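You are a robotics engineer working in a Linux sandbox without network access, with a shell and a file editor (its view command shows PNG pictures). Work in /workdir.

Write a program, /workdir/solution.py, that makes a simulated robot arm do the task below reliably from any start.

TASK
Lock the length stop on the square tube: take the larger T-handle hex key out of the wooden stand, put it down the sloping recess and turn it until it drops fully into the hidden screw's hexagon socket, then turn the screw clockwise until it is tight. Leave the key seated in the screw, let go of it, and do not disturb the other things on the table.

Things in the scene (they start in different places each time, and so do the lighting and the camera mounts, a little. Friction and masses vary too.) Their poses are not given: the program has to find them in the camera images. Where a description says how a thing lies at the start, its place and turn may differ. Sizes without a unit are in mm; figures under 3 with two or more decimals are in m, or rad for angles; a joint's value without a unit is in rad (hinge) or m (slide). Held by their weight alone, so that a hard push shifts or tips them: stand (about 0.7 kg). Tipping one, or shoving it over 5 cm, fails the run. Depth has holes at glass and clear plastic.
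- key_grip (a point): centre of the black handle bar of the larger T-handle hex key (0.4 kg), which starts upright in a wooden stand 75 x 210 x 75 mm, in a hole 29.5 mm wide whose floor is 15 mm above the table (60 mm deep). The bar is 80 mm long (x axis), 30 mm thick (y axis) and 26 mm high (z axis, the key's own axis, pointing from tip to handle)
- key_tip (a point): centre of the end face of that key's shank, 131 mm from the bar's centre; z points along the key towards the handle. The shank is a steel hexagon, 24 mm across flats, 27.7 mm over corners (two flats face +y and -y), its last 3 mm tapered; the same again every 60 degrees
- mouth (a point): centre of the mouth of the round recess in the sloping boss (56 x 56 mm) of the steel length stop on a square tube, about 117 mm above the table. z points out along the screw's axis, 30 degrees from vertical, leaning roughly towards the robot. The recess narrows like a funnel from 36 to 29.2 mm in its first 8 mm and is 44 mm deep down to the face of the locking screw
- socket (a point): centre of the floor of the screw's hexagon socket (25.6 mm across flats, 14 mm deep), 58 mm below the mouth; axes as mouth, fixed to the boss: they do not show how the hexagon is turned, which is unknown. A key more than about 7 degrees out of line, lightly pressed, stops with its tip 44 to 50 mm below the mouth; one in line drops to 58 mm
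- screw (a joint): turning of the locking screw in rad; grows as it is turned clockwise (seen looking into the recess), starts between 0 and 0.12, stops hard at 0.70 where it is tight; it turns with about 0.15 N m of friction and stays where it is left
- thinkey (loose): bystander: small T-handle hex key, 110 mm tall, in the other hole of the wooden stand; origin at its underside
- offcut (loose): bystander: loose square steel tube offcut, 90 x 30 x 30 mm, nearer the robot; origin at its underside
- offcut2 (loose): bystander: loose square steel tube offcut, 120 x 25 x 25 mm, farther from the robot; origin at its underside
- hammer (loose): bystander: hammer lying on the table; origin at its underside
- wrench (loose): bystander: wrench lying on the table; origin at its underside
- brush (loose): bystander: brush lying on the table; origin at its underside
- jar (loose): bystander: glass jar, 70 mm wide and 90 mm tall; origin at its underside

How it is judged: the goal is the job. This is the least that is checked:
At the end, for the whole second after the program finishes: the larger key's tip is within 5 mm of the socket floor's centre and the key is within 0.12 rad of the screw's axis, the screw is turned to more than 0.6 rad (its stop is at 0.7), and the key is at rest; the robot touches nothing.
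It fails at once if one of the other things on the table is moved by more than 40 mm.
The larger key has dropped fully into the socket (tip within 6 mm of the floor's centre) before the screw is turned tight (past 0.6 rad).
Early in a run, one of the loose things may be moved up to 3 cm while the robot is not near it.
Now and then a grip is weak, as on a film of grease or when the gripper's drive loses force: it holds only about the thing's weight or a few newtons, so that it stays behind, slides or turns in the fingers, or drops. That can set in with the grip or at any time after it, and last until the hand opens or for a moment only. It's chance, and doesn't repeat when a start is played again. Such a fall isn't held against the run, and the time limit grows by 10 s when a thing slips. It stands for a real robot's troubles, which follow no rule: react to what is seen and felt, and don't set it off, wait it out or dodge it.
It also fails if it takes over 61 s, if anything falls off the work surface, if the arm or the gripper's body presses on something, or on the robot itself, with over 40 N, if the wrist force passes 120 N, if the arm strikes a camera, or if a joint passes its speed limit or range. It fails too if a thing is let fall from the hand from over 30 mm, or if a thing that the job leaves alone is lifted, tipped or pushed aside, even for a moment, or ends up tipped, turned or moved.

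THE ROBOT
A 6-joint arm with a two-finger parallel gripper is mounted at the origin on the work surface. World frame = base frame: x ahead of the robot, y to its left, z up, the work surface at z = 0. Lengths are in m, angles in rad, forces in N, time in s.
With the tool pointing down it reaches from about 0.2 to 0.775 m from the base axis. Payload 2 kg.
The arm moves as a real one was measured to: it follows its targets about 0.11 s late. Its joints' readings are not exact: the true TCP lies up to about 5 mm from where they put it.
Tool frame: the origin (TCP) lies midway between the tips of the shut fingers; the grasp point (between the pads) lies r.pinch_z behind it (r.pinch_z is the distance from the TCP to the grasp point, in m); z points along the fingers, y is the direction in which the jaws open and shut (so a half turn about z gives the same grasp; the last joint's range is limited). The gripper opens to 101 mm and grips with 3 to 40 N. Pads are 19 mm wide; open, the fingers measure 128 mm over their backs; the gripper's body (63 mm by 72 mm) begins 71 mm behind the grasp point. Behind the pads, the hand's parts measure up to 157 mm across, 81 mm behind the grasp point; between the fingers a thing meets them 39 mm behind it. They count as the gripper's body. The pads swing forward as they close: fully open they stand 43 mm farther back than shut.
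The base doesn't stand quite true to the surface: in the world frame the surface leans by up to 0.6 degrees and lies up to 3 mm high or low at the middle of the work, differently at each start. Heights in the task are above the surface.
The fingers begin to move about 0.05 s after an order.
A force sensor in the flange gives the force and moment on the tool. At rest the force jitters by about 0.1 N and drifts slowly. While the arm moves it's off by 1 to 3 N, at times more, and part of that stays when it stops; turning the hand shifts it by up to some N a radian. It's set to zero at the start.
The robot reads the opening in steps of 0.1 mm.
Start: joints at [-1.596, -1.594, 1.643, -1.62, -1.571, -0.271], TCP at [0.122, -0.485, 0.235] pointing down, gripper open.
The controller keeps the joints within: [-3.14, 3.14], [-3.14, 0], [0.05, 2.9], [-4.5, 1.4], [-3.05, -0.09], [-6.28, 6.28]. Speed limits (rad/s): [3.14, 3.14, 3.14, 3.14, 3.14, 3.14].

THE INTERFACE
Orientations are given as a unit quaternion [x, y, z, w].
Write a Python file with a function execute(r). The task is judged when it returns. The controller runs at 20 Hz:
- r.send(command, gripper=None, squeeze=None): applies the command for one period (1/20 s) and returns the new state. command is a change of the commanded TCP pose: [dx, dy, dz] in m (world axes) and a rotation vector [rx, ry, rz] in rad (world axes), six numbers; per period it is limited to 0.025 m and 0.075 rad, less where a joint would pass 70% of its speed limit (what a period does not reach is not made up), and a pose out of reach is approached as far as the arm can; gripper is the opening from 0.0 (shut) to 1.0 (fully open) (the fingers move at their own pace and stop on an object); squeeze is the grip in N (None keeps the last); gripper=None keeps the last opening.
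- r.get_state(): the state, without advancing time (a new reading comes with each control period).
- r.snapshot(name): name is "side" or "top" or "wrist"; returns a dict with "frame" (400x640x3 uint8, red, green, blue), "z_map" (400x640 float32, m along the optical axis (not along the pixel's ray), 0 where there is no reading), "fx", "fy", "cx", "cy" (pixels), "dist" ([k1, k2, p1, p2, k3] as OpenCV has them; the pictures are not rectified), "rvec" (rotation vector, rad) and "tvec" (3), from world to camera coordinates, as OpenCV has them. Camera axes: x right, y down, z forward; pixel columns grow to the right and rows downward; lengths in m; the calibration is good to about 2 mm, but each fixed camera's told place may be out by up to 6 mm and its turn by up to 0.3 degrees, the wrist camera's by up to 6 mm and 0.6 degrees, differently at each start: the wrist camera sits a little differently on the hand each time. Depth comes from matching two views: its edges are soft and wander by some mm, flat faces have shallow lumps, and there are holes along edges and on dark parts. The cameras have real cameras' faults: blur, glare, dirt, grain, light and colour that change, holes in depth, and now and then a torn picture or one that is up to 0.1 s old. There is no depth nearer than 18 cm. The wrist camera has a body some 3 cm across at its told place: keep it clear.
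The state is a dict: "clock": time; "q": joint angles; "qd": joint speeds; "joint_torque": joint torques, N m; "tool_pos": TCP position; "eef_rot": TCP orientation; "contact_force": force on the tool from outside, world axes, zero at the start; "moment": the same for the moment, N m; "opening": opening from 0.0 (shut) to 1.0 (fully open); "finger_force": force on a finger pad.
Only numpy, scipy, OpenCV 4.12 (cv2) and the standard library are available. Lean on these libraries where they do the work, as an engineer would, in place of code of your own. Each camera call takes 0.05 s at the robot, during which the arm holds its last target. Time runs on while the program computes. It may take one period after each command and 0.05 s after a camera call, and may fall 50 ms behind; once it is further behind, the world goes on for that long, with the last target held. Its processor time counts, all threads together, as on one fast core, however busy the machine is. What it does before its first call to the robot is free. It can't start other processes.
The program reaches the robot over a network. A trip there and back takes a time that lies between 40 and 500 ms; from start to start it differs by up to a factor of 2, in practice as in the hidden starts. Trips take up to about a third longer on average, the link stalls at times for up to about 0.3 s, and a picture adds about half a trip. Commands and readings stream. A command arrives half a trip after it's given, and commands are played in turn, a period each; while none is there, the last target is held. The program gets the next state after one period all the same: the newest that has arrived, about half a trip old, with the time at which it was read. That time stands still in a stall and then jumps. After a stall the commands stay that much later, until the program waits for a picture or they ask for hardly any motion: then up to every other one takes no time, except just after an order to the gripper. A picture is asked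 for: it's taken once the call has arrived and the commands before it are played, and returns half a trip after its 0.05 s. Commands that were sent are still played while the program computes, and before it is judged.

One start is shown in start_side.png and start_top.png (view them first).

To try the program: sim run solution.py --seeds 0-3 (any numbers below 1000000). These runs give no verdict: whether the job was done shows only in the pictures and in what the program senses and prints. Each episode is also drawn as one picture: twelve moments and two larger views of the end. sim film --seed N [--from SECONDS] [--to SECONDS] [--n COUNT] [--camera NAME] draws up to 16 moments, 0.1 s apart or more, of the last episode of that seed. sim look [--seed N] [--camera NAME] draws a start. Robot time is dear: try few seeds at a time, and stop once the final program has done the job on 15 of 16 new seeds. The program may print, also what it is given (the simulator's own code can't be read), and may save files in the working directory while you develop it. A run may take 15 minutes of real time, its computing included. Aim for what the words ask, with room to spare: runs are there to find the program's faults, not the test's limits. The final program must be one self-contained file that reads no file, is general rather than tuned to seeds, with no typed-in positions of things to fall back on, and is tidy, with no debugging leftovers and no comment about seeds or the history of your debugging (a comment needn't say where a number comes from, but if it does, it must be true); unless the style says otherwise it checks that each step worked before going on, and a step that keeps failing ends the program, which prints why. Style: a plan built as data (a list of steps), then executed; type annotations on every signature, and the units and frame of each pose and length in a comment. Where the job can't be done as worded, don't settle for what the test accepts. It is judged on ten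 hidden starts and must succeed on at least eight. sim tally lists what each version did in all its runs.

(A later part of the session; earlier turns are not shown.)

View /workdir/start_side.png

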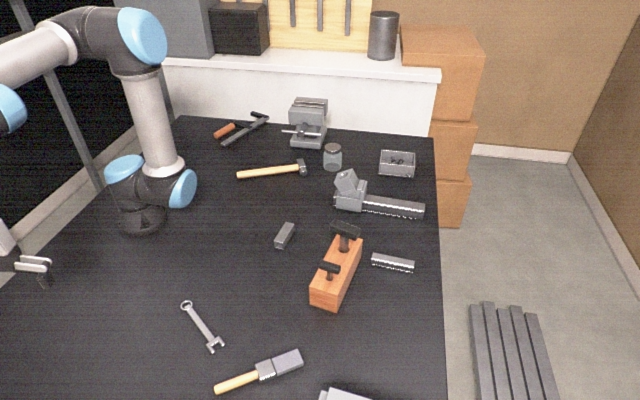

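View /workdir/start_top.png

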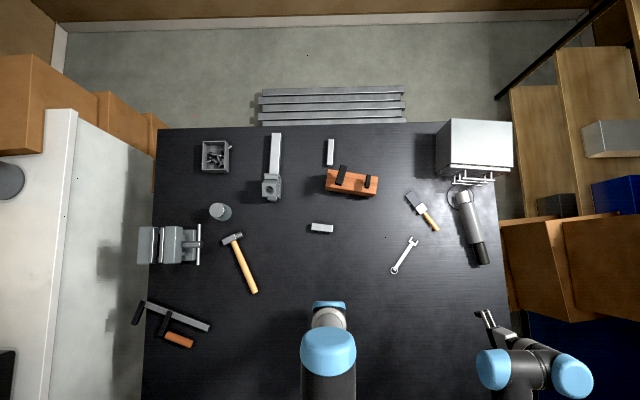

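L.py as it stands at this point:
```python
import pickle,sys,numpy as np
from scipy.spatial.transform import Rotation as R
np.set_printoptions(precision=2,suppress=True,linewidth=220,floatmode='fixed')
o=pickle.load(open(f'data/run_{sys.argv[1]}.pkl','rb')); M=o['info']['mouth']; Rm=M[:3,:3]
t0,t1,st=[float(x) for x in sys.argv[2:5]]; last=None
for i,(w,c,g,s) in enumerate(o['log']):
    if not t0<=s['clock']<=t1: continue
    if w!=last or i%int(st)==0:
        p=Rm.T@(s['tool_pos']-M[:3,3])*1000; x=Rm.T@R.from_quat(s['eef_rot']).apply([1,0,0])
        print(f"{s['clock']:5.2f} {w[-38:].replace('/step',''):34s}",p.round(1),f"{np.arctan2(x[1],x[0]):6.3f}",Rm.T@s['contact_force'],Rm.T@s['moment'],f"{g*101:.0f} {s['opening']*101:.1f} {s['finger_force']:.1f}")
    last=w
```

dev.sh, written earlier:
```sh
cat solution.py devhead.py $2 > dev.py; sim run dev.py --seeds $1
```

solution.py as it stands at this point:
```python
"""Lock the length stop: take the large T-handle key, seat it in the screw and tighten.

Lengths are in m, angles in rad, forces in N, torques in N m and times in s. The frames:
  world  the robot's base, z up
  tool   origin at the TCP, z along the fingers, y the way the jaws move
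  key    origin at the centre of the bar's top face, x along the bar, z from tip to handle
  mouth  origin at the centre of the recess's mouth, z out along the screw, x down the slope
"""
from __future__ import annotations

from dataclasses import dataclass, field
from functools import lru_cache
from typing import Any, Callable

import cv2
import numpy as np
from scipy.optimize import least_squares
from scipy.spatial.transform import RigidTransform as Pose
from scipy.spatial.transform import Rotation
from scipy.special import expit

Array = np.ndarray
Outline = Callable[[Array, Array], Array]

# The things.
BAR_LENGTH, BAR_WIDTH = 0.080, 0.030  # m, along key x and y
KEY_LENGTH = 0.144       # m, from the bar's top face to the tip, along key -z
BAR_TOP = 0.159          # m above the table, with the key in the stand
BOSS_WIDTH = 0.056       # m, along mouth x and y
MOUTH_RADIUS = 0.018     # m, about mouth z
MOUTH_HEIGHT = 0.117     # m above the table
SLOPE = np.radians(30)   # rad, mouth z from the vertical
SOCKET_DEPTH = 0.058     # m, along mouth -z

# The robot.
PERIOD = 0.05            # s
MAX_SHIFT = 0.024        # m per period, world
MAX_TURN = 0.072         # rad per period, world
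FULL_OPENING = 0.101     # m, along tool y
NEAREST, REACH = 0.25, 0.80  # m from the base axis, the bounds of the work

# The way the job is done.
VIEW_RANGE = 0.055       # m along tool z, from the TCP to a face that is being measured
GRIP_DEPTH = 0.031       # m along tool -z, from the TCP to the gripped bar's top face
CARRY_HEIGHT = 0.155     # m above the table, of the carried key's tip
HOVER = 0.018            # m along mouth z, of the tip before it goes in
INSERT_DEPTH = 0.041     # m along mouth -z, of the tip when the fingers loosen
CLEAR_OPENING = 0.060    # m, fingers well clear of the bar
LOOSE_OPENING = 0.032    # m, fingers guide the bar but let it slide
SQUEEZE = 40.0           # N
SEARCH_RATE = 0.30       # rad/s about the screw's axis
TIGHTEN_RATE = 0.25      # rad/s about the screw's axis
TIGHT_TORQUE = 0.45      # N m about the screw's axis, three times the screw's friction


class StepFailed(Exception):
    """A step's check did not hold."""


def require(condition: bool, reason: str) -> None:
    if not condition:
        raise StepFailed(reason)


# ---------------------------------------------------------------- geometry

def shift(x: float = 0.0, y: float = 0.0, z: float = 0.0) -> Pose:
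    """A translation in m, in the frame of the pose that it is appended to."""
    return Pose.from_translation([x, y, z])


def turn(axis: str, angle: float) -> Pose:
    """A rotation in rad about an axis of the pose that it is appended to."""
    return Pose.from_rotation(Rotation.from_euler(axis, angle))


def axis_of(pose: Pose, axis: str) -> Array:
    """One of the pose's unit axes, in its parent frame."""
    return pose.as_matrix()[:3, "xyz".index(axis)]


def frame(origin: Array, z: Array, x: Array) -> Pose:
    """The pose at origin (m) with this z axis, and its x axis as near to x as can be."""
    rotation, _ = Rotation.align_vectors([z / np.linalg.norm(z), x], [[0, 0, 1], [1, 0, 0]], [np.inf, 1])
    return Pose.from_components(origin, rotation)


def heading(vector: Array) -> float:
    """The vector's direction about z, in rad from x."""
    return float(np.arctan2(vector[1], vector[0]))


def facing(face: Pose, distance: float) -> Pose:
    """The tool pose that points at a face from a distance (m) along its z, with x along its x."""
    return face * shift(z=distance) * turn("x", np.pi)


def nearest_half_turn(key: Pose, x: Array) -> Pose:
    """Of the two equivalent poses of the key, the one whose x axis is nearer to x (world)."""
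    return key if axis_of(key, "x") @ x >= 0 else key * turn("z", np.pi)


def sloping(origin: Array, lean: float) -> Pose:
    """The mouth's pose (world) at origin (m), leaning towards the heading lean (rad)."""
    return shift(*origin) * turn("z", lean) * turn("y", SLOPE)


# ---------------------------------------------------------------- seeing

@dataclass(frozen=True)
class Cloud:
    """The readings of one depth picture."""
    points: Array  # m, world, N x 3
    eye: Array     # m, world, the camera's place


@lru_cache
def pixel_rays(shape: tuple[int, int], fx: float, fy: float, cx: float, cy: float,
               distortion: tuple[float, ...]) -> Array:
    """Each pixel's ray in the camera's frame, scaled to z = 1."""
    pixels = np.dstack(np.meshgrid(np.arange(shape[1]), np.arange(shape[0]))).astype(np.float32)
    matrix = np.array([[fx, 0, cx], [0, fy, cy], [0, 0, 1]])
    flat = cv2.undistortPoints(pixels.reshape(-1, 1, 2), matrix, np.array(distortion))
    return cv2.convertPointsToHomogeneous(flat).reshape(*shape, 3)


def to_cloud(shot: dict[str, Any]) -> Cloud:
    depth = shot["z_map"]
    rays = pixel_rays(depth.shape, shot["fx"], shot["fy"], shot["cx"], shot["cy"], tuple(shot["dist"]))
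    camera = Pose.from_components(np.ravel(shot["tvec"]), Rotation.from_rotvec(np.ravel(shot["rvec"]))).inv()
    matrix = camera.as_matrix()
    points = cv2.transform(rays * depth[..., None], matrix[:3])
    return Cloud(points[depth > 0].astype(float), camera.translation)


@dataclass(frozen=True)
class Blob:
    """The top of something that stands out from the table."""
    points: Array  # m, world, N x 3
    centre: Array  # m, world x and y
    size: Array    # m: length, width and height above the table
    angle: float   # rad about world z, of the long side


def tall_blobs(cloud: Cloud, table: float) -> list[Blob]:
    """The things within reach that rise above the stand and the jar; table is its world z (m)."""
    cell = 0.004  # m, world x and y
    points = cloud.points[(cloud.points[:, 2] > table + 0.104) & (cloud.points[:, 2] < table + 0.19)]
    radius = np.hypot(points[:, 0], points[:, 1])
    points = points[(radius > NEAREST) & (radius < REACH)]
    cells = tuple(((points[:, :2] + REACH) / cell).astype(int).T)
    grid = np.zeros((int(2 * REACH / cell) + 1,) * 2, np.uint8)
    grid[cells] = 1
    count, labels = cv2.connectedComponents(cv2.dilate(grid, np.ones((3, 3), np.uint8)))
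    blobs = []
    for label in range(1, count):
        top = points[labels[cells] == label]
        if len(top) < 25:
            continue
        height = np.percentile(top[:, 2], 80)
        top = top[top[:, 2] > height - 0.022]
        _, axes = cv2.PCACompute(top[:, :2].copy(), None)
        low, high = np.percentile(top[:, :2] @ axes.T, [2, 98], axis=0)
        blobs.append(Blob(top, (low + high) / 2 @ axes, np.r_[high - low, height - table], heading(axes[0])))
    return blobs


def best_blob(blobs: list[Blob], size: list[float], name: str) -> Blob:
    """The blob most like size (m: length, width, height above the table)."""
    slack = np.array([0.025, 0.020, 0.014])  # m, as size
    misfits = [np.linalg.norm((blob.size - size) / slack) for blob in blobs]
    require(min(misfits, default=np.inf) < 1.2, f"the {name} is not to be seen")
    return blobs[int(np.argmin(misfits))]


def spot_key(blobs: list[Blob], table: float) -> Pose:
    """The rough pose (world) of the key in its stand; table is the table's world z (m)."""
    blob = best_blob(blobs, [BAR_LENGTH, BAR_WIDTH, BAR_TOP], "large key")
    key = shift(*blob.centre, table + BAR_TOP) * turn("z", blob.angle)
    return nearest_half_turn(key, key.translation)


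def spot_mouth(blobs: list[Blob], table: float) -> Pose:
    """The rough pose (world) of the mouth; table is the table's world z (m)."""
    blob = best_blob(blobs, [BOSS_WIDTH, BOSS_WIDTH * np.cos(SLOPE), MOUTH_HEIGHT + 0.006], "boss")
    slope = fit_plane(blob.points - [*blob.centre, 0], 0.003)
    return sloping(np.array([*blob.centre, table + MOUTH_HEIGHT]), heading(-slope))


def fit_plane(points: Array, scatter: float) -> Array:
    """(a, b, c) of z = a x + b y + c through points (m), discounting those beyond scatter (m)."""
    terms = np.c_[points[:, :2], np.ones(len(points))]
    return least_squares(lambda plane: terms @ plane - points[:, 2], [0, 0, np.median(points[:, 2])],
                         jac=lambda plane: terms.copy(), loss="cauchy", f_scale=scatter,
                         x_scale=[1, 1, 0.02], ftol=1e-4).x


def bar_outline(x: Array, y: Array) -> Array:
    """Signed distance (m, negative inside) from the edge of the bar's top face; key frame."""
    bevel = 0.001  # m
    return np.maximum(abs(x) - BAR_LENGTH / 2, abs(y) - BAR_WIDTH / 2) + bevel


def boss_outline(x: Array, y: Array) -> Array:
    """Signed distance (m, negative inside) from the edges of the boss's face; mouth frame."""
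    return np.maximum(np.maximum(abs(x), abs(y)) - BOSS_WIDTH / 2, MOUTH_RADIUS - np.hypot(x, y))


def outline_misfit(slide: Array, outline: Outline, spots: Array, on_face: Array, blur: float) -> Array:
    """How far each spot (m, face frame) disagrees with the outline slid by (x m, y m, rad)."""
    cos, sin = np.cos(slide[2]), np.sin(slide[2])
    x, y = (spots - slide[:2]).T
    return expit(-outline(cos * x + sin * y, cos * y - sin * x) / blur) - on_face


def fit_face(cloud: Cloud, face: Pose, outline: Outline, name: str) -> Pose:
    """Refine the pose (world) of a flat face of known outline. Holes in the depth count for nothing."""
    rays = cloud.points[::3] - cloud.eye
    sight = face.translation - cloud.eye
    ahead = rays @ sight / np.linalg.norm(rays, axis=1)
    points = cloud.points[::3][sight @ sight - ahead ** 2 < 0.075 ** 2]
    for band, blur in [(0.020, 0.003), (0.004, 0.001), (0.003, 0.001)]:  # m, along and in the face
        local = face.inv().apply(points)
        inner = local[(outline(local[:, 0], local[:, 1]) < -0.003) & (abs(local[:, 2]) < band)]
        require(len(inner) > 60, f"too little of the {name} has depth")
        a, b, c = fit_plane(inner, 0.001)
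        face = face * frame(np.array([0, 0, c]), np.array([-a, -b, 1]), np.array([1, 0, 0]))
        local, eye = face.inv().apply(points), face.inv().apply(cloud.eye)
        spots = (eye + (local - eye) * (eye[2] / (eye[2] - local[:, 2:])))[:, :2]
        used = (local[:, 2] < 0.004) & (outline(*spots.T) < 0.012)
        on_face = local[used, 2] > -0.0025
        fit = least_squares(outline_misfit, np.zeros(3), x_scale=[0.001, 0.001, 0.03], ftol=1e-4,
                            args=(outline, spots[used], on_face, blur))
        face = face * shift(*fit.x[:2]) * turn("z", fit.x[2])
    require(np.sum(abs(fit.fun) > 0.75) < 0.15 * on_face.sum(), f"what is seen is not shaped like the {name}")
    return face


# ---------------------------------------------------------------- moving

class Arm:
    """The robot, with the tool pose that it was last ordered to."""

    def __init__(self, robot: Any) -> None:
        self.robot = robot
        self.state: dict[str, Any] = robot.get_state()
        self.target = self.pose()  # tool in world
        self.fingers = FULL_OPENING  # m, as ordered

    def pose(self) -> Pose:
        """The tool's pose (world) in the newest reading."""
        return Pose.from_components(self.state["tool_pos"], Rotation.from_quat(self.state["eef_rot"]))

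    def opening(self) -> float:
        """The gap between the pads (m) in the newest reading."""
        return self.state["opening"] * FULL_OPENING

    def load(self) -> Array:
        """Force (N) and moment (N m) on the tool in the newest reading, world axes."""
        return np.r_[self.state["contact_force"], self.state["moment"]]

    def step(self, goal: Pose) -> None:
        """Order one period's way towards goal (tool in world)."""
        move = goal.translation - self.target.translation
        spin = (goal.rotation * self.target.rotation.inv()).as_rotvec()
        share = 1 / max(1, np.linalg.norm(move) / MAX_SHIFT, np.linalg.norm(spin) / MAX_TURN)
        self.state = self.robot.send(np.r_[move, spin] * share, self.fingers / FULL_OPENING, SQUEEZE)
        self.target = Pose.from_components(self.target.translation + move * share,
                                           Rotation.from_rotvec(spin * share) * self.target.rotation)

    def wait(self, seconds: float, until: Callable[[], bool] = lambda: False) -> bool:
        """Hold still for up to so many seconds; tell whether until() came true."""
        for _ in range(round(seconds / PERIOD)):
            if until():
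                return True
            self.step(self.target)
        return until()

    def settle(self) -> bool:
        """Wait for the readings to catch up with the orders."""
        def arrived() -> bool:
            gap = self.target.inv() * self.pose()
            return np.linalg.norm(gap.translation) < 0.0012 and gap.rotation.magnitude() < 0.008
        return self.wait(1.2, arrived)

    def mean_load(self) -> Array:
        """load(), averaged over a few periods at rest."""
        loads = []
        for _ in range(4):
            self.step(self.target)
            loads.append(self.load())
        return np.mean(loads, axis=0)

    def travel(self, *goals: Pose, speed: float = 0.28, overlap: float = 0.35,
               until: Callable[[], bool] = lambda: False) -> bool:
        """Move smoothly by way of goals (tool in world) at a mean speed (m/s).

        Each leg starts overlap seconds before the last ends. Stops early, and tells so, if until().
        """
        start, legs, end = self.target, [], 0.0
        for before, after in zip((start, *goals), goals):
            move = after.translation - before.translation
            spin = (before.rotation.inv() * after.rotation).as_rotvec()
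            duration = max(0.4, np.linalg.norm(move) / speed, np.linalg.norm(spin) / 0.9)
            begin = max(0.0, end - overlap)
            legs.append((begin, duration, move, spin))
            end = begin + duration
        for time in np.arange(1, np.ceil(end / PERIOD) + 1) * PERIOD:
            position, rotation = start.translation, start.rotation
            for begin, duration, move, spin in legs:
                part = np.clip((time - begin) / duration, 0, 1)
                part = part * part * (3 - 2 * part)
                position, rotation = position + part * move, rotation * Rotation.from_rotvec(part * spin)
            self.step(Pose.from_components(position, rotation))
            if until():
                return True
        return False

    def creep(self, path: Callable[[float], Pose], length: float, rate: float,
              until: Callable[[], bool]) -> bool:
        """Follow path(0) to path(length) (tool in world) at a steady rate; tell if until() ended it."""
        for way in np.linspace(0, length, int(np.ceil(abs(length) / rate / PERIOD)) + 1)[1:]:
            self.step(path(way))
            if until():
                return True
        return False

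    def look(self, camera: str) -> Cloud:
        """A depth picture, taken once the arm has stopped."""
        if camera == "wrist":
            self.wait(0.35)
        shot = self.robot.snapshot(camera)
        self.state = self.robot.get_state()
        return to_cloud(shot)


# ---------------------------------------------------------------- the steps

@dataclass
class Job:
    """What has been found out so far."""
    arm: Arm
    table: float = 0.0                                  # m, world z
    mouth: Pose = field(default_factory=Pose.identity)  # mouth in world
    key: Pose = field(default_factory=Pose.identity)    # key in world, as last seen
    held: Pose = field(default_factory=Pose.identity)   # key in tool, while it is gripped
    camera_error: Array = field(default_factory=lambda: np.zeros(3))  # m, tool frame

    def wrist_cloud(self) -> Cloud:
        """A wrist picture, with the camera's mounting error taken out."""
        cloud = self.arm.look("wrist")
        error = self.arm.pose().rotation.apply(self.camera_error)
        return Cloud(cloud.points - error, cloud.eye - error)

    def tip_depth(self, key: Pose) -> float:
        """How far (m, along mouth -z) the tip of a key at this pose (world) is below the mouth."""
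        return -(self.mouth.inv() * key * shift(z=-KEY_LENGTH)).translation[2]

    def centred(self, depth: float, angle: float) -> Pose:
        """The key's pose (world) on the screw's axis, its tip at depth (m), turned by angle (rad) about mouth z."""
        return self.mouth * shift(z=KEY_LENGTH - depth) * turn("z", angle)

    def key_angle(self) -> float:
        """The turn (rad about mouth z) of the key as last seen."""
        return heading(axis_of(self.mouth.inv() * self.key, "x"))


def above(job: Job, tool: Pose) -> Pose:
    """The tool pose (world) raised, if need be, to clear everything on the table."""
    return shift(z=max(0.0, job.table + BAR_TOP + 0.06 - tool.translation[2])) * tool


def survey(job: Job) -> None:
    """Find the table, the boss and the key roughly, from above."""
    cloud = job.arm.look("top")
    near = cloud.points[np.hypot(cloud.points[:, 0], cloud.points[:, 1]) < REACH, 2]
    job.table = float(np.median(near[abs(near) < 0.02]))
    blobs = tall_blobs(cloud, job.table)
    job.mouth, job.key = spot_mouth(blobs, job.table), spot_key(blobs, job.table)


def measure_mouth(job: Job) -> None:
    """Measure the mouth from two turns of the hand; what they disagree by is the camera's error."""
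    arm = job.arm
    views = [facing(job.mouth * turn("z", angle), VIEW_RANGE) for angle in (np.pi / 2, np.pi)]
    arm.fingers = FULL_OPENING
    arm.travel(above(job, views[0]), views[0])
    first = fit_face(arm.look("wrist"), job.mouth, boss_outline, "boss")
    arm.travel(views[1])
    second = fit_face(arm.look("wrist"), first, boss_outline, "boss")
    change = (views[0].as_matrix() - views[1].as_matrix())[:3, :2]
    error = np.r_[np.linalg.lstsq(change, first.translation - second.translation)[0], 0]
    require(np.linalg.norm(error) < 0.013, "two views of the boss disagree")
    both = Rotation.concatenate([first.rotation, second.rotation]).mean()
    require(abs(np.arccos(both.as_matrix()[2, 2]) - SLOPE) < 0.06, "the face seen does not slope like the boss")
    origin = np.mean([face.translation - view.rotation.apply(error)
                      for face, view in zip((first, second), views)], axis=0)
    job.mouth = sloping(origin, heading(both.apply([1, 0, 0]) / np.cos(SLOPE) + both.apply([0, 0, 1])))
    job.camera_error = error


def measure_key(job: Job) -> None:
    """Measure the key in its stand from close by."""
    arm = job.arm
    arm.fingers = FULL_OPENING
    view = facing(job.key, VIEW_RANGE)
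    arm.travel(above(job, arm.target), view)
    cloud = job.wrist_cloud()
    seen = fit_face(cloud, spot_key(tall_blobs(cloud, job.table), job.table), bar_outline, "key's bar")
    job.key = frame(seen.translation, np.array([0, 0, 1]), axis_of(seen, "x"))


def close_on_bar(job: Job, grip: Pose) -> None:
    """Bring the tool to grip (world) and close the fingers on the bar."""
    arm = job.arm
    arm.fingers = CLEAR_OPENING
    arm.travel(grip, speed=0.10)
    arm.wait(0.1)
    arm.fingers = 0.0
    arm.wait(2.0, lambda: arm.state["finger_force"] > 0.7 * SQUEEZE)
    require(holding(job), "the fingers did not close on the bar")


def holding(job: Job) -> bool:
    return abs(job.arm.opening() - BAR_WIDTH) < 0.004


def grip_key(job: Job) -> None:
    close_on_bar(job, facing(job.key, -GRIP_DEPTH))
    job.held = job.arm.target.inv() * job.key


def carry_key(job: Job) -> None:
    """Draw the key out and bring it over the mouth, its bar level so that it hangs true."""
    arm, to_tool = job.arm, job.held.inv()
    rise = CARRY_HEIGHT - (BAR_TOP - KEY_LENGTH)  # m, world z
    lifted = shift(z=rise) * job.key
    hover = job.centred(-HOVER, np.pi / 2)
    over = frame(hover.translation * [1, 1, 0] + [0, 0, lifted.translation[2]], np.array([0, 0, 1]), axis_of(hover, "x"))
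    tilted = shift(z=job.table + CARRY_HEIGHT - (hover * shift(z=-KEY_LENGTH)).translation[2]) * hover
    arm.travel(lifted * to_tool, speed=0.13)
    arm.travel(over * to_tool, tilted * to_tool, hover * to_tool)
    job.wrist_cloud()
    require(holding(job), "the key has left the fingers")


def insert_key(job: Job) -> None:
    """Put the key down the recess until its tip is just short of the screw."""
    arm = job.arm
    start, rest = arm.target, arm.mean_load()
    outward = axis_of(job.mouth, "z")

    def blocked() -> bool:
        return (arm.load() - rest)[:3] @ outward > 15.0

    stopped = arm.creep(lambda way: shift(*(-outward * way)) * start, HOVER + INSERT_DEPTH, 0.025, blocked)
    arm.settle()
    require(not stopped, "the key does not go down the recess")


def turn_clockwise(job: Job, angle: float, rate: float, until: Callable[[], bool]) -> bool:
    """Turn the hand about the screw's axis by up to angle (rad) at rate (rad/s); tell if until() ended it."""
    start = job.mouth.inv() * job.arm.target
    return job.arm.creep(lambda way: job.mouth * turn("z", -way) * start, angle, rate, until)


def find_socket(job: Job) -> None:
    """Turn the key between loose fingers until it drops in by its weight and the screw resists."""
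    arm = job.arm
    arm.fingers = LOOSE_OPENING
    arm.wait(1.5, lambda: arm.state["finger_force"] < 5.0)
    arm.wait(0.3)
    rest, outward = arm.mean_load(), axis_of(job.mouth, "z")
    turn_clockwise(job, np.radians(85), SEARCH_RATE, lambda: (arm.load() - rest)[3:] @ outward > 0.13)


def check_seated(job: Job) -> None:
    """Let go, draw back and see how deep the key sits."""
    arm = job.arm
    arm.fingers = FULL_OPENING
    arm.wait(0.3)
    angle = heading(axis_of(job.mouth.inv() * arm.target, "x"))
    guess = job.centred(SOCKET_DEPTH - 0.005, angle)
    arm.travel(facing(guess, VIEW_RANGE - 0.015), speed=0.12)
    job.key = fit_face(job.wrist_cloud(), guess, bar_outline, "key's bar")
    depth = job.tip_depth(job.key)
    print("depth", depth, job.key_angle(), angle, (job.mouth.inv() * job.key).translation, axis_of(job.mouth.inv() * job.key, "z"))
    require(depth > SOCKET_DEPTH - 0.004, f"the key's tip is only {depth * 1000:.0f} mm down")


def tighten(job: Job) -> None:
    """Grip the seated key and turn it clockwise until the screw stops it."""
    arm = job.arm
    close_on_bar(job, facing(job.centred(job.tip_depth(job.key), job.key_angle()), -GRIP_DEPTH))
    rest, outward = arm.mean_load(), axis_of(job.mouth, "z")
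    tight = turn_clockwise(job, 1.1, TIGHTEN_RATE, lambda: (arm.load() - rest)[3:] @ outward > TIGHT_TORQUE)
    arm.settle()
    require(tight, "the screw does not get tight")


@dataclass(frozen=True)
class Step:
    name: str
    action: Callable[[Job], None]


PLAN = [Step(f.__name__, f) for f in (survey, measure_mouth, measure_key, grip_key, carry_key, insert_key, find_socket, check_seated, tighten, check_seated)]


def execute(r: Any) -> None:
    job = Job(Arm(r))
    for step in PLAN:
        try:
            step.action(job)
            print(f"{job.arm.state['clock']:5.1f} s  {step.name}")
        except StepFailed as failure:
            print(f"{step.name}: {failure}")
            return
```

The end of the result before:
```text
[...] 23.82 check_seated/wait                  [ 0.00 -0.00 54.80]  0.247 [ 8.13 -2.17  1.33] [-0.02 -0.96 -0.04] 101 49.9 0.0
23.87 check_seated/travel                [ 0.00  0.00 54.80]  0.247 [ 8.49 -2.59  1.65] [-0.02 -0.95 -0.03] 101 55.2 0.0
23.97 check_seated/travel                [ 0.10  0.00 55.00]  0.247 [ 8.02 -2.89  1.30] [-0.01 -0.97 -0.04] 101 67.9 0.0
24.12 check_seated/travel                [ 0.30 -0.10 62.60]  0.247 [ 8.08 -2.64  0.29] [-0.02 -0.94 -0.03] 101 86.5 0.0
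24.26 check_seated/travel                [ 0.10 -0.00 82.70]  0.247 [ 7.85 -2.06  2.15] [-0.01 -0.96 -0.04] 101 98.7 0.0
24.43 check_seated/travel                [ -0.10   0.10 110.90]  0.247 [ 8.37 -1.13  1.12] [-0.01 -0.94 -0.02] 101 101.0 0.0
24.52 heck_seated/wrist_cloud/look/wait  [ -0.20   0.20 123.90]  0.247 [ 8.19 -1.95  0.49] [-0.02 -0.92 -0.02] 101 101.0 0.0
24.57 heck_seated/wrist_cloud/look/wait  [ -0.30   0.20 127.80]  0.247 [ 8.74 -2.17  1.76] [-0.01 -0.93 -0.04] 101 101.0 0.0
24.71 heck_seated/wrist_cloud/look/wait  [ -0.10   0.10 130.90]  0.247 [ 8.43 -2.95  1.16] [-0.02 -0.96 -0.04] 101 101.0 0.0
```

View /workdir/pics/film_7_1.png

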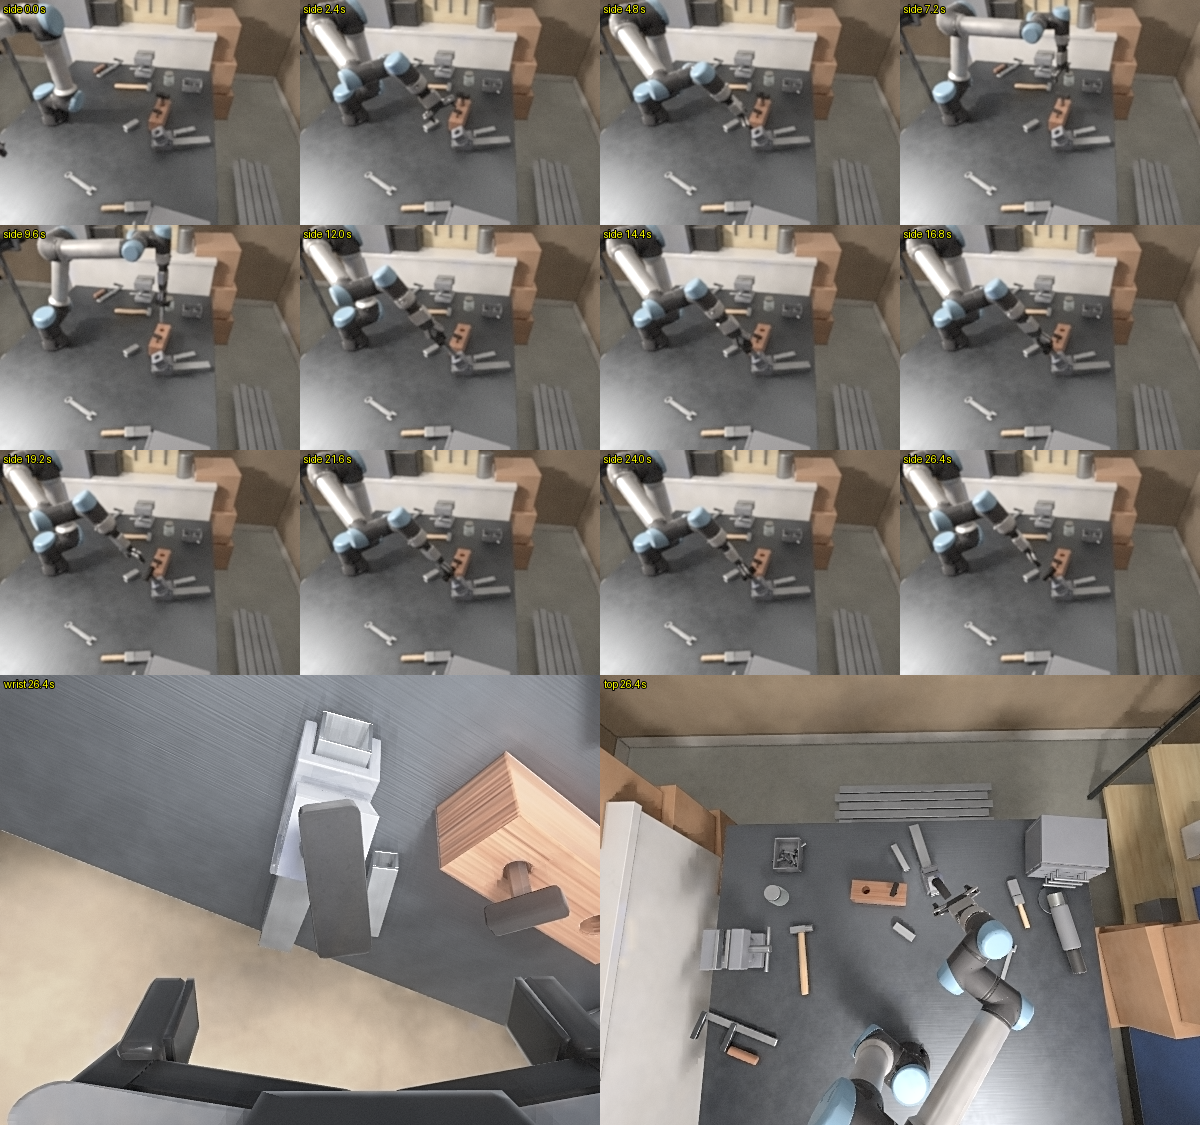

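```bash
cd /workdir; python3 L.py 587_175 8.4 27 4
```

```text
 8.40 grip_key/close_on_bar/travel       [-119.90  159.10   28.90] -1.861 [ 4.85 15.41  4.18] [ 0.38 -0.24  0.38] 60 74.2 0.0
 8.50 grip_key/close_on_bar/travel       [-112.80  159.50   18.60] -1.857 [ 4.92 14.57  2.84] [ 0.38 -0.20  0.38] 60 60.5 0.0
 8.70 grip_key/close_on_bar/travel       [-96.20 160.30  -5.20] -1.847 [ 4.66 16.15  3.47] [ 0.38 -0.23  0.40] 60 60.0 0.0
 8.90 grip_key/close_on_bar/travel       [-82.40 161.00 -24.90] -1.839 [ 5.28 16.50  1.96] [ 0.42 -0.19  0.43] 60 60.0 0.0
 8.95 grip_key/close_on_bar/wait         [-80.20 161.20 -28.10] -1.838 [ 6.61 17.18  3.00] [ 0.42 -0.23  0.44] 60 60.0 0.0
 9.11 grip_key/close_on_bar/wait         [-77.70 161.30 -31.70] -1.837 [ 5.63 16.46  2.83] [ 0.42 -0.22  0.42] 0 60.0 0.0
 9.29 grip_key/close_on_bar/wait         [-77.70 161.30 -31.90] -1.837 [ 5.12 16.07  2.71] [ 0.40 -0.21  0.42] 0 40.2 0.0
 9.45 carry_key/travel                   [-77.90 161.20 -31.70] -1.837 [ 4.55 16.07  6.18] [ 0.36 -0.58  0.39] 0 29.0 36.0
 9.45 carry_key/travel                   [-77.90 161.20 -31.70] -1.837 [ 4.55 16.07  6.18] [ 0.36 -0.58  0.39] 0 29.0 36.0
 9.70 carry_key/travel                   [-78.80 161.30 -28.90] -1.836 [ 7.82 16.03 -2.79] [ 0.41 -0.22  0.42] 0 29.0 36.6
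 9.90 carry_key/travel                   [-89.90 161.30 -10.00] -1.836 [ 8.69 15.21 -1.63] [ 0.38 -0.21  0.40] 0 29.0 36.6
10.10 carry_key/travel                   [-107.70  161.30   20.40] -1.837 [ 6.21 15.12 -1.49] [ 0.37 -0.21  0.38] 0 29.0 36.6
10.31 carry_key/travel                   [-127.50  161.30   54.40] -1.837 [ 7.14 16.56 -1.03] [ 0.40 -0.22  0.40] 0 29.0 36.6
10.51 carry_key/travel                   [-142.00  161.30   79.50] -1.837 [ 6.87 15.97 -0.47] [ 0.38 -0.24  0.40] 0 29.0 36.6
10.70 carry_key/travel                   [-147.10  161.20   88.60] -1.837 [ 6.22 15.49 -1.29] [ 0.39 -0.18  0.40] 0 29.0 36.6
10.91 carry_key/travel                   [-145.50  159.30   90.00] -1.868 [ 6.61 15.52 -2.38] [ 0.41 -0.17  0.41] 0 29.0 36.6
11.10 carry_key/travel                   [-141.10  154.40   92.50] -1.946 [ 7.94 16.52 -1.90] [ 0.42 -0.21  0.41] 0 29.0 36.6
11.29 carry_key/travel                   [-134.40  146.70   96.40] -2.070 [ 9.17 15.12 -0.40] [ 0.37 -0.25  0.39] 0 29.0 36.6
11.51 carry_key/travel                   [-124.40  135.40  102.20] -2.260 [ 9.66 12.31 -1.80] [ 0.32 -0.27  0.33] 0 29.0 36.6
11.71 carry_key/travel                   [-113.40  122.90  108.60] -2.483 [ 8.96 11.03 -0.09] [ 0.28 -0.26  0.27] 0 29.0 36.6
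11.90 carry_key/travel                   [-101.70  109.60  115.30] -2.735 [ 8.56  8.87 -1.05] [ 0.22 -0.28  0.21] 0 29.0 36.6
12.09 carry_key/travel                   [-89.20  95.40 122.60] -3.018 [ 8.72  5.75 -1.06] [ 0.15 -0.29  0.17] 0 29.0 36.6
12.31 carry_key/travel                   [-74.60  78.90 131.00]  2.930 [ 7.79  3.60 -0.96] [ 0.09 -0.25  0.10] 0 29.0 36.6
12.50 carry_key/travel                   [-61.80  64.30 138.40]  2.643 [ 7.54  0.70 -1.67] [ 0.05 -0.20  0.06] 0 29.0 36.6
12.70 carry_key/travel                   [-48.80  49.60 145.90]  2.371 [ 5.03  2.11 -2.56] [ 0.01 -0.13  0.02] 0 29.0 36.6
12.91 carry_key/travel                   [-36.30  35.40 153.20]  2.127 [ 3.60  0.50 -3.95] [ 0.01 -0.07 -0.01] 0 29.0 36.6
13.11 carry_key/travel                   [-25.60  23.30 159.30]  1.931 [ 2.11 -0.70 -4.54] [-0.00 -0.03 -0.01] 0 29.0 36.6
13.30 carry_key/travel                   [-17.10  13.70 164.20]  1.780 [ 0.16  0.19 -6.27] [ 0.00  0.02 -0.00] 0 29.0 36.6
13.51 carry_key/travel                   [-10.30   5.80 167.90]  1.659 [-0.82 -0.43 -5.56] [-0.02  0.06 -0.01] 0 29.0 36.6
13.70 carry_key/travel                   [ -8.60   1.50 164.70]  1.594 [-1.86  1.12 -5.52] [ 0.04 -0.37  0.02] 0 29.0 36.7
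13.90 carry_key/travel                   [ -6.10  -0.30 148.60]  1.574 [-0.62  1.79 -3.41] [ 0.01 -1.20  0.01] 0 29.0 36.7
14.00 carry_key/wrist_cloud/look/wait    [ -2.30  -0.20 138.20]  1.573 [-1.78 -0.44 -4.11] [-0.01 -1.53  0.02] 0 29.0 36.7
14.10 carry_key/wrist_cloud/look/wait    [  0.70  -0.00 132.10]  1.572 [-1.35  0.51 -3.77] [ 0.04 -1.75  0.01] 0 29.0 36.7
14.30 carry_key/wrist_cloud/look/wait    [  0.80   0.10 130.50]  1.571 [-2.10  0.53 -3.82] [ 0.04 -1.62  0.01] 0 29.0 36.7
14.54 insert_key/mean_load               [  0.70   0.10 130.50]  1.571 [-2.09  0.92 -3.85] [ 0.04 -1.61  0.02] 0 29.0 36.7
14.69 insert_key/mean_load               [  0.70   0.10 130.50]  1.571 [-2.03  0.83 -3.80] [ 0.03 -1.62  0.02] 0 29.0 36.7
14.75 insert_key/creep                   [  0.70   0.10 130.50]  1.571 [-2.01  1.01 -3.79] [ 0.03 -1.63  0.02] 0 29.0 36.7
14.90 insert_key/creep                   [  0.60   0.10 129.50]  1.571 [-2.03  1.19 -3.89] [ 0.03 -1.60  0.02] 0 29.0 36.7
15.09 insert_key/creep                   [  0.70   0.10 125.20]  1.571 [-1.75  0.50 -3.05] [ 0.03 -1.62  0.02] 0 29.0 36.7
15.29 insert_key/creep                   [  0.70   0.10 120.30]  1.571 [-2.23  0.54 -4.34] [ 0.03 -1.60  0.02] 0 29.0 36.7
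15.50 insert_key/creep                   [  0.70   0.10 115.20]  1.571 [-2.02  1.20 -3.78] [ 0.05 -1.63  0.01] 0 29.0 36.7
15.69 insert_key/creep                   [  0.70   0.10 110.50]  1.571 [-2.76  0.08 -4.95] [-0.00 -1.60  0.04] 0 29.0 36.7
15.89 insert_key/creep                   [  0.70   0.10 105.50]  1.571 [-1.74  0.20 -4.08] [ 0.00 -1.64  0.02] 0 29.0 36.7
16.08 insert_key/creep                   [  0.70   0.10 100.80]  1.571 [-2.41  0.11 -4.40] [-0.07 -1.63  0.03] 0 29.0 36.7
16.30 insert_key/creep                   [ 0.70  0.10 95.50]  1.571 [-2.08  0.93 -4.20] [-0.06 -1.63  0.02] 0 29.0 36.7
16.49 insert_key/creep                   [ 0.70  0.10 90.80]  1.571 [-2.25 -0.01 -4.69] [-0.10 -1.62  0.02] 0 29.0 36.7
16.69 insert_key/creep                   [ 0.70  0.00 86.90]  1.571 [-0.93  0.09 -3.74] [-0.07 -1.64  0.02] 0 29.0 36.7
16.88 insert_key/creep                   [ 0.70  0.10 82.20]  1.571 [-3.39  0.70 -4.17] [-0.07 -1.59  0.02] 0 29.0 36.7
17.10 insert_key/creep                   [ 0.70  0.10 76.90]  1.571 [-2.84 -0.11 -3.70] [-0.09 -1.61  0.02] 0 29.0 36.7
17.14 insert_key/settle/wait             [ 0.70  0.10 75.80]  1.571 [-2.37 -0.30 -3.50] [-0.09 -1.61  0.02] 0 29.0 36.7
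17.29 insert_key/settle/wait             [ 0.80  0.10 72.30]  1.571 [-2.09  0.83 -4.87] [-0.10 -1.63  0.02] 0 29.0 36.7
17.34 find_socket/wait                   [ 0.80  0.10 71.80]  1.571 [-2.07  0.79 -4.78] [-0.10 -1.63  0.04] 32 29.0 36.7
17.50 find_socket/wait                   [ 0.20  0.00 71.80]  1.571 [-2.22  2.23 -1.98] [ 0.09 -1.30  0.01] 32 32.0 0.8
17.70 find_socket/wait                   [ 0.20  0.00 71.90]  1.571 [-2.83  1.87 -1.49] [ 0.04 -1.06  0.00] 32 32.0 0.4
17.79 find_socket/mean_load              [ 0.20 -0.00 71.90]  1.571 [-2.63  1.93 -1.48] [ 0.03 -1.06  0.02] 32 32.0 0.4
17.89 find_socket/mean_load              [ 0.20 -0.00 71.90]  1.571 [-2.66  1.75 -1.27] [ 0.04 -1.06  0.02] 32 32.0 0.4
17.99 find_socket/turn_clockwise/creep   [ 0.20 -0.00 71.90]  1.571 [-2.85  1.79 -1.34] [ 0.03 -1.06  0.01] 32 32.0 0.4
18.08 find_socket/turn_clockwise/creep   [ 0.20 -0.00 71.90]  1.570 [-2.83  1.65 -1.55] [ 0.04 -1.06  0.01] 32 32.0 0.4
18.29 find_socket/turn_clockwise/creep   [ 0.20 -0.00 71.90]  1.521 [-4.67  1.03 -1.30] [ 0.02 -1.01  0.03] 32 32.0 0.5
18.49 find_socket/turn_clockwise/creep   [ 0.20  0.00 71.90]  1.461 [-4.94  0.99 -0.49] [ 0.07 -0.94  0.05] 32 32.0 0.6
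18.68 find_socket/turn_clockwise/creep   [ 0.20  0.00 71.90]  1.415 [-3.94  0.99 -0.42] [ 0.08 -0.96  0.08] 32 32.0 1.2
18.84 check_seated/wait                  [ 0.20  0.00 71.90]  1.369 [-4.48  1.47 -1.08] [ 0.13 -0.93  0.18] 101 32.1 3.1
18.89 check_seated/wait                  [ 0.20  0.00 71.90]  1.354 [-6.41  2.14 -1.36] [ 0.16 -0.90  0.19] 101 32.1 3.1
19.09 check_seated/wait                  [ 0.00  0.00 72.00]  1.318 [-6.64  2.47 -0.65] [ 0.07 -0.67  0.03] 101 46.7 0.0
19.14 check_seated/travel                [-0.00 -0.00 72.00]  1.317 [-6.44  2.13 -0.35] [ 0.08 -0.67  0.03] 101 53.0 0.0
19.29 check_seated/travel                [ 0.10 -0.00 72.30]  1.316 [-5.89  2.05 -0.80] [ 0.06 -0.69  0.03] 101 72.1 0.0
19.50 check_seated/travel                [ 0.20  0.10 91.00]  1.316 [-6.36  1.42 -1.52] [ 0.06 -0.67  0.03] 101 95.1 0.0
19.65 heck_seated/wrist_cloud/look/wait  [ -0.20  -0.10 115.80]  1.316 [-6.36  0.87  0.71] [ 0.06 -0.65  0.04] 101 101.0 0.0
19.69 heck_seated/wrist_cloud/look/wait  [ -0.30  -0.10 121.50]  1.316 [-6.31  2.72 -0.59] [ 0.10 -0.63  0.03] 101 101.0 0.0
19.89 heck_seated/wrist_cloud/look/wait  [ -0.20  -0.10 130.90]  1.316 [-5.99  1.93 -0.63] [ 0.08 -0.66  0.03] 101 101.0 0.0
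20.15 tighten/close_on_bar/travel        [ -0.00  -0.00 131.00]  1.316 [-6.59  1.68 -0.67] [ 0.06 -0.65  0.03] 60 101.0 0.0
20.25 tighten/close_on_bar/travel        [ -0.10   0.00 130.80]  1.316 [-6.18  1.60 -0.57] [ 0.06 -0.67  0.02] 60 99.8 0.0
20.45 tighten/close_on_bar/travel        [ -0.20  -0.10 120.20]  1.344 [-5.29  1.06  0.15] [ 0.05 -0.68  0.04] 60 81.9 0.0
20.65 tighten/close_on_bar/travel        [-0.10 -0.10 93.80]  1.411 [-6.27  1.80 -0.77] [ 0.05 -0.69  0.02] 60 60.0 0.0
20.86 tighten/close_on_bar/travel        [ 0.10  0.00 66.10]  1.481 [-5.50  1.61 -0.56] [ 0.06 -0.71  0.03] 60 60.0 0.0
20.96 tighten/close_on_bar/wait          [ 0.20  0.10 58.00]  1.502 [-6.09  0.94 -0.60] [ 0.03 -0.67  0.04] 60 60.0 0.0
21.06 tighten/close_on_bar/wait          [ 0.20  0.10 55.30]  1.509 [-4.71  1.40 -0.27] [ 0.05 -0.73  0.02] 0 60.0 0.0
21.25 tighten/close_on_bar/wait          [ 0.00  0.00 54.90]  1.510 [-5.03  0.93 -0.01] [ 0.04 -0.71  0.03] 0 46.5 0.0
21.46 tighten/close_on_bar/wait          [ 0.00 -0.20 55.10]  1.510 [-2.34  0.48  5.86] [ 0.15 -1.67  0.03] 0 29.1 34.7
21.50 tighten/mean_load                  [ 0.00 -0.20 55.10]  1.510 [-2.46  0.69  5.72] [ 0.15 -1.65  0.01] 0 29.1 34.7
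21.65 tighten/mean_load                  [ 0.20 -0.10 54.90]  1.510 [-3.17 -0.01  1.36] [-0.01 -1.31  0.03] 0 29.6 17.1
21.71 tighten/turn_clockwise/creep       [ 0.20 -0.10 54.90]  1.510 [-3.08  0.30  1.10] [-0.00 -1.31  0.03] 0 29.6 15.3
21.86 tighten/turn_clockwise/creep       [ 0.20 -0.10 54.90]  1.501 [-3.92  1.17  1.38] [ 0.04 -1.27  0.04] 0 29.6 15.1
22.06 tighten/turn_clockwise/creep       [ 0.20 -0.10 54.80]  1.454 [-4.00  1.05  1.16] [ 0.04 -1.17  0.18] 0 29.6 15.1
22.15 tighten/turn_clockwise/creep       [ 0.20 -0.00 54.90]  1.432 [-3.86  1.01  0.26] [ 0.03 -1.17  0.19] 0 29.6 15.1
22.46 tighten/turn_clockwise/creep       [ 0.20 -0.00 54.90]  1.384 [-4.58  0.62  0.82] [ 0.02 -1.16  0.19] 0 29.6 15.1
22.65 tighten/turn_clockwise/creep       [ 0.20 -0.10 54.90]  1.344 [-4.48  2.15  0.63] [ 0.05 -1.17  0.18] 0 29.6 15.1
22.86 tighten/turn_clockwise/creep       [ 0.20 -0.00 54.80]  1.292 [-5.31  0.92  0.47] [ 0.04 -1.15  0.19] 0 29.6 15.1
23.05 tighten/turn_clockwise/creep       [ 0.20 -0.10 54.90]  1.244 [-5.39  3.41  1.69] [ 0.09 -1.14  0.19] 0 29.6 15.1
23.25 tighten/turn_clockwise/creep       [ 0.20 -0.10 54.80]  1.194 [-5.45  2.43  1.19] [ 0.06 -1.15  0.19] 0 29.6 15.1
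23.45 tighten/turn_clockwise/creep       [ 0.20 -0.10 54.80]  1.144 [-5.60  2.61  1.13] [ 0.06 -1.14  0.21] 0 29.6 15.1
23.66 tighten/turn_clockwise/creep       [ 0.20 -0.10 54.90]  1.092 [-5.85  4.15  0.58] [ 0.09 -1.13  0.19] 0 29.6 15.1
23.81 tighten/turn_clockwise/creep       [ 0.20 -0.10 54.80]  1.055 [-6.72  3.12  0.21] [ 0.07 -1.12  0.20] 0 29.7 15.1
24.05 tighten/turn_clockwise/creep       [ 0.20 -0.10 54.90]  0.994 [-6.27  3.37 -0.63] [ 0.05 -1.13  0.20] 0 29.7 15.1
24.06 tighten/turn_clockwise/creep       [ 0.20 -0.10 54.80]  0.992 [-6.17  3.92 -0.75] [ 0.07 -1.13  0.19] 0 29.7 15.1
24.46 tighten/turn_clockwise/creep       [ 0.20 -0.10 54.80]  0.902 [-6.55  5.38  0.83] [ 0.09 -1.12  0.20] 0 29.7 15.1
24.65 tighten/turn_clockwise/creep       [ 0.20 -0.10 54.80]  0.857 [-6.97  4.54  0.86] [ 0.04 -1.03  0.29] 0 29.8 15.1
24.86 tighten/turn_clockwise/creep       [ 0.30 -0.10 54.80]  0.805 [-8.17  4.78 -0.95] [-0.01 -0.93  0.35] 0 30.4 15.1
25.06 tighten/turn_clockwise/creep       [ 0.30 -0.10 54.80]  0.755 [-8.37  5.60 -0.87] [ 0.01 -0.88  0.39] 0 31.3 15.1
25.24 tighten/turn_clockwise/creep       [ 0.20 -0.10 54.80]  0.709 [-8.79  6.78 -0.60] [ 0.03 -0.87  0.42] 0 32.1 15.1
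25.45 tighten/turn_clockwise/creep       [ 0.20 -0.10 54.80]  0.657 [-8.67  5.92 -0.80] [ 0.01 -0.84  0.46] 0 33.3 15.2
25.65 tighten/turn_clockwise/creep       [ 0.20 -0.10 54.80]  0.607 [-8.84  6.63 -0.62] [ 0.03 -0.83  0.50] 0 34.4 15.2
25.71 tighten/settle/wait                [ 0.20 -0.10 54.80]  0.592 [-8.53  6.88  0.34] [ 0.05 -0.81  0.50] 0 34.9 15.1
25.78 tighten/settle/wait                [ 0.20 -0.10 54.80]  0.574 [-9.01  6.51  0.22] [ 0.06 -0.82  0.52] 0 35.3 15.2
26.06 tighten/settle/wait                [ 0.20 -0.10 54.80]  0.515 [-9.43  7.49  0.40] [ 0.09 -0.81  0.56] 0 36.9 15.0
26.11 check_seated/wait                  [ 0.20 -0.10 54.80]  0.513 [-9.79  7.45 -0.03] [ 0.09 -0.80  0.56] 101 37.0 15.1
26.25 check_seated/wait                  [ 0.20 -0.00 54.80]  0.511 [-9.41  8.24 -0.04] [ 0.31 -0.78  0.12] 101 44.2 0.4
26.41 check_seated/travel                [ 0.00  0.00 54.90]  0.510 [-9.40  8.47  0.06] [ 0.30 -0.57  0.08] 101 64.3 0.0
26.45 check_seated/travel                [-0.00  0.00 54.90]  0.510 [-9.42  8.48  0.17] [ 0.30 -0.58  0.08] 101 69.6 0.0
26.66 check_seated/travel                [ 0.30  0.10 63.50]  0.510 [-9.38  6.58 -0.36] [ 0.28 -0.55  0.09] 101 93.5 0.0
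26.85 check_seated/travel                [-0.00 -0.00 92.70]  0.510 [-6.95  8.97 -0.06] [ 0.31 -0.57  0.06] 101 101.0 0.0
26.92 heck_seated/wrist_cloud/look/wait  [ -0.10  -0.10 104.30]  0.510 [-8.97  7.66 -1.13] [ 0.29 -0.56  0.08] 101 101.0 0.0
```

```bash
cd /workdir; python3 - <<'E'
s=open('solution.py').read()
s=s.replace("HOVER = 0.018 ","HOVER = 0.042 ")
s=s.replace('''    key = shift(*blob.centre, table + BAR_TOP) * turn("z", blob.angle)
    return nearest_half_turn(key, key.translation)
''','''    return shift(*blob.centre, table + BAR_TOP) * turn("z", blob.angle)
''')
s=s.replace("for angle in (np.pi / 2, np.pi)]","for angle in (np.pi, np.pi / 2)]")
s=s[:s.index("def measure_key(")]+'''def measure_key(job: Job) -> None:
    """Measure the key in its stand from close by."""
    arm = job.arm
    arm.fingers = FULL_OPENING
    view = facing(nearest_half_turn(job.key, axis_of(job.mouth, "y")), VIEW_RANGE)
    arm.travel(above(job, arm.target), view)
    cloud = job.wrist_cloud()
    seen = fit_face(cloud, spot_key(tall_blobs(cloud, job.table), job.table), bar_outline, "key's bar")
    job.key = nearest_half_turn(frame(seen.translation, np.array([0, 0, 1]), axis_of(seen, "x")), axis_of(view, "x"))


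def close_on_bar(job: Job, grip: Pose) -> None:
    """Bring the tool to grip (world) and close the fingers on the bar."""
    arm = job.arm
    arm.fingers = CLEAR_OPENING
    arm.travel(grip, speed=0.10)
    arm.wait(0.1)
    arm.fingers = 0.0
    arm.wait(1.5, lambda: arm.state["finger_force"] > 0.7 * SQUEEZE)
    require(holding(job), "the fingers did not close on the bar")


def holding(job: Job) -> bool:
    return abs(job.arm.opening() - BAR_WIDTH) < 0.004


def grip_key(job: Job) -> None:
    close_on_bar(job, facing(job.key, -GRIP_DEPTH))
    job.held = job.arm.target.inv() * job.key


def carry_key(job: Job) -> None:
    """Draw the key out and bring it over the mouth, its bar level so that it hangs true."""
    arm, to_tool = job.arm, job.held.inv()
    lifted = shift(z=CARRY_HEIGHT - (BAR_TOP - KEY_LENGTH)) * job.key
    hover = job.centred(-HOVER, np.pi / 2)
    over = frame(np.r_[hover.translation[:2], lifted.translation[2]], np.array([0, 0, 1]), axis_of(hover, "x"))
    arm.travel(lifted * to_tool, over * to_tool, hover * to_tool, until=lambda: not holding(job))
    arm.settle()
    require(holding(job), "the key has left the fingers")


def insert_key(job: Job) -> None:
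    """Put the key down the recess until its tip is just short of the screw."""
    arm = job.arm
    start, rest = arm.target, arm.load()
    outward = axis_of(job.mouth, "z")

    def blocked() -> bool:
        return (arm.load() - rest)[:3] @ outward > 12.0

    stopped = arm.creep(lambda way: shift(*(-outward * way)) * start, HOVER + INSERT_DEPTH, 0.035, blocked)
    if stopped:
        arm.travel(shift(*(0.002 * outward)) * arm.pose())
    arm.settle()
    require(job.tip_depth(arm.target * job.held) > 0.010, "the key does not go down the recess")


def turn_clockwise(job: Job, angle: float, rate: float, until: Callable[[], bool]) -> bool:
    """Turn the hand about the screw's axis by up to angle (rad) at rate (rad/s); tell if until() ended it."""
    start = job.mouth.inv() * job.arm.target
    return job.arm.creep(lambda way: job.mouth * turn("z", -way) * start, angle, rate, until)


def find_socket(job: Job) -> None:
    """Turn the key between loose fingers until it drops in by its weight and the screw resists."""
    arm = job.arm
    arm.fingers = LOOSE_OPENING
    arm.wait(0.7)
    rest = arm.state["finger_force"]
    turn_clockwise(job, np.radians(85), SEARCH_RATE, lambda: arm.state["finger_force"] > rest + 1.7)


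def check_seated(job: Job) -> None:
    """Let go, draw back and see how deep the key sits."""
    arm = job.arm
    arm.fingers = FULL_OPENING
    arm.wait(0.3)
    angle = heading(axis_of(job.mouth.inv() * arm.target, "x"))
    guess = job.centred(SOCKET_DEPTH - 0.005, angle)
    arm.travel(facing(guess, VIEW_RANGE - 0.015), speed=0.12)
    job.key = fit_face(job.wrist_cloud(), guess, bar_outline, "key's bar")
    depth = job.tip_depth(job.key)
    print("depth %.4f %.3f %.3f" % (depth, job.key_angle(), angle))
    require(depth > SOCKET_DEPTH - 0.004, f"the key's tip is only {depth * 1000:.0f} mm down")


def tighten(job: Job) -> None:
    """Grip the seated key and turn it clockwise until the screw stops it."""
    arm = job.arm
    close_on_bar(job, facing(job.centred(job.tip_depth(job.key), job.key_angle()), -GRIP_DEPTH))
    rest, outward = arm.mean_load(), axis_of(job.mouth, "z")
    turn_clockwise(job, 1.1, TIGHTEN_RATE, lambda: (arm.load() - rest)[3:] @ outward > TIGHT_TORQUE or not holding(job))
    arm.settle()
    strained = arm.mean_load()
    arm.fingers = CLEAR_OPENING
    arm.wait(1.5, lambda: arm.opening() > CLEAR_OPENING - 0.005)
    torque = (strained - arm.mean_load())[3:] @ outward
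    print("torque", torque)


@dataclass(frozen=True)
class Step:
    name: str
    action: Callable[[Job], None]


PLAN = [Step(f.__name__, f) for f in (survey, measure_mouth, measure_key, grip_key, carry_key, insert_key, find_socket, check_seated, tighten, check_seated)]


def execute(r: Any) -> None:
    job = Job(Arm(r))
    for step in PLAN:
        try:
            step.action(job)
        except StepFailed as failure:
            print(f"{job.arm.state['clock']:5.1f} {step.name}: {failure}")
            job.arm.fingers = FULL_OPENING
            job.arm.travel(shift(0.3, 0, 0.3) * Pose.from_rotation(job.arm.target.rotation))
            job.arm.look("top")
            return
'''
s=s.replace("    job.camera_error = error\n","    job.camera_error = error\n")
s=s.replace("duration = max(0.4,","duration = max(0.7 if len(goals) > 1 else 0.4,")
s=s.replace("    arm.travel(lifted * to_tool, over * to_tool, hover * to_tool, until=lambda: not holding(job))","    arm.travel(lifted * to_tool, speed=0.14, until=lambda: not holding(job))\n    arm.travel(over * to_tool, hover * to_tool, overlap=0.55, until=lambda: not holding(job))")
open('solution.py','w').write(s)
s=open('devhead.py').read()
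s=s.replace("        _pk.dump","""        ff=[(w.split('/')[0],round(st['clock'],2),round(st['finger_force'])) for (w,c,g,st),p in zip(rec.log[12:],rec.log) if g==0 and p[2]==0 and st['finger_force']<32]
        if ff: print('weak',ff[0],ff[len(ff)//2],ff[-1],len(ff))
        _pk.dump""")
open('devhead.py','w').write(s)
E
bash dev.sh 2-7
```

```text
seed 2: ran (27.05 s, 0.75 s of it while the program computed)
  peaks (forces smoothed over 0.04 s; joint_speed as a share of its limit): {'wrist_N': 4.62, 'joint_speed': 0.67}
  printed:
    depth 0.0479 0.258 0.087
     24.1 check_seated: the key's tip is only 48 mm down
    log 627_238 cam [-0.0034  0.0023  0.    ]
seed 3: ran (29.02 s, 0.71 s of it while the program computed)
  peaks (forces smoothed over 0.04 s; joint_speed as a share of its limit): {'wrist_N': 8.03, 'joint_speed': 0.42}
  printed:
    depth 0.0583 0.832 0.642
    torque 0.837674288186101
    depth 0.0583 0.281 0.120
    log 520_096 cam [0.0015 0.0008 0.    ]
seed 4: ran (28.71 s, 0.57 s of it while the program computed)
  peaks (forces smoothed over 0.04 s; joint_speed as a share of its limit): {'wrist_N': 5.69, 'joint_speed': 0.51}
  printed:
    depth 0.0581 1.271 1.046
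    torque 0.8176588036894329
    depth 0.0582 0.585 0.458
    log 610_098 cam [0.0016 0.0008 0.    ]
seed 5: ran (30.67 s, 0.56 s of it while the program computed)
  peaks (forces smoothed over 0.04 s; joint_speed as a share of its limit): {'wrist_N': 5.6, 'joint_speed': 0.44}
  printed:
    depth 0.0579 0.748 0.552
    torque 0.5448818763573304
    depth 0.0580 0.096 -0.102
    log 591_174 cam [0.0048 0.0027 0.    ]
    weak ('tighten', 23.28, 28) ('tighten', 25.16, 27) ('tighten', 27.03, 27) 76
seed 6: ran (28.94 s, 0.29 s of it while the program computed)
  peaks (forces smoothed over 0.04 s; joint_speed as a share of its limit): {'wrist_N': 6.14, 'joint_speed': 0.61}
  printed:
    depth 0.0583 0.933 0.747
    torque 1.0213566096668316
    depth 0.0583 0.349 0.196
    log 569_250 cam [0.0013 0.0024 0.    ]
seed 7: ran (26.57 s, 0.26 s of it while the program computed)
  peaks (forces smoothed over 0.04 s; joint_speed as a share of its limit): {'wrist_N': 7.3, 'joint_speed': 0.64}
  printed:
    depth 0.0581 1.481 1.286
    torque 0.7354086968159669
    depth 0.0581 0.863 0.706
    log 518_190 cam [ 0.0009 -0.0005  0.    ]
seed 2 drawn, picture: /workdir/pics/film_13_2.png
seed 3 drawn, picture: /workdir/pics/film_13_3.png
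seed 4 drawn, picture: /workdir/pics/film_13_4.png
seed 5 drawn, picture: /workdir/pics/film_13_5.png
seed 6 drawn, picture: /workdir/pics/film_13_6.png
seed 7 drawn, picture: /workdir/pics/film_13_7.png
6 run
```

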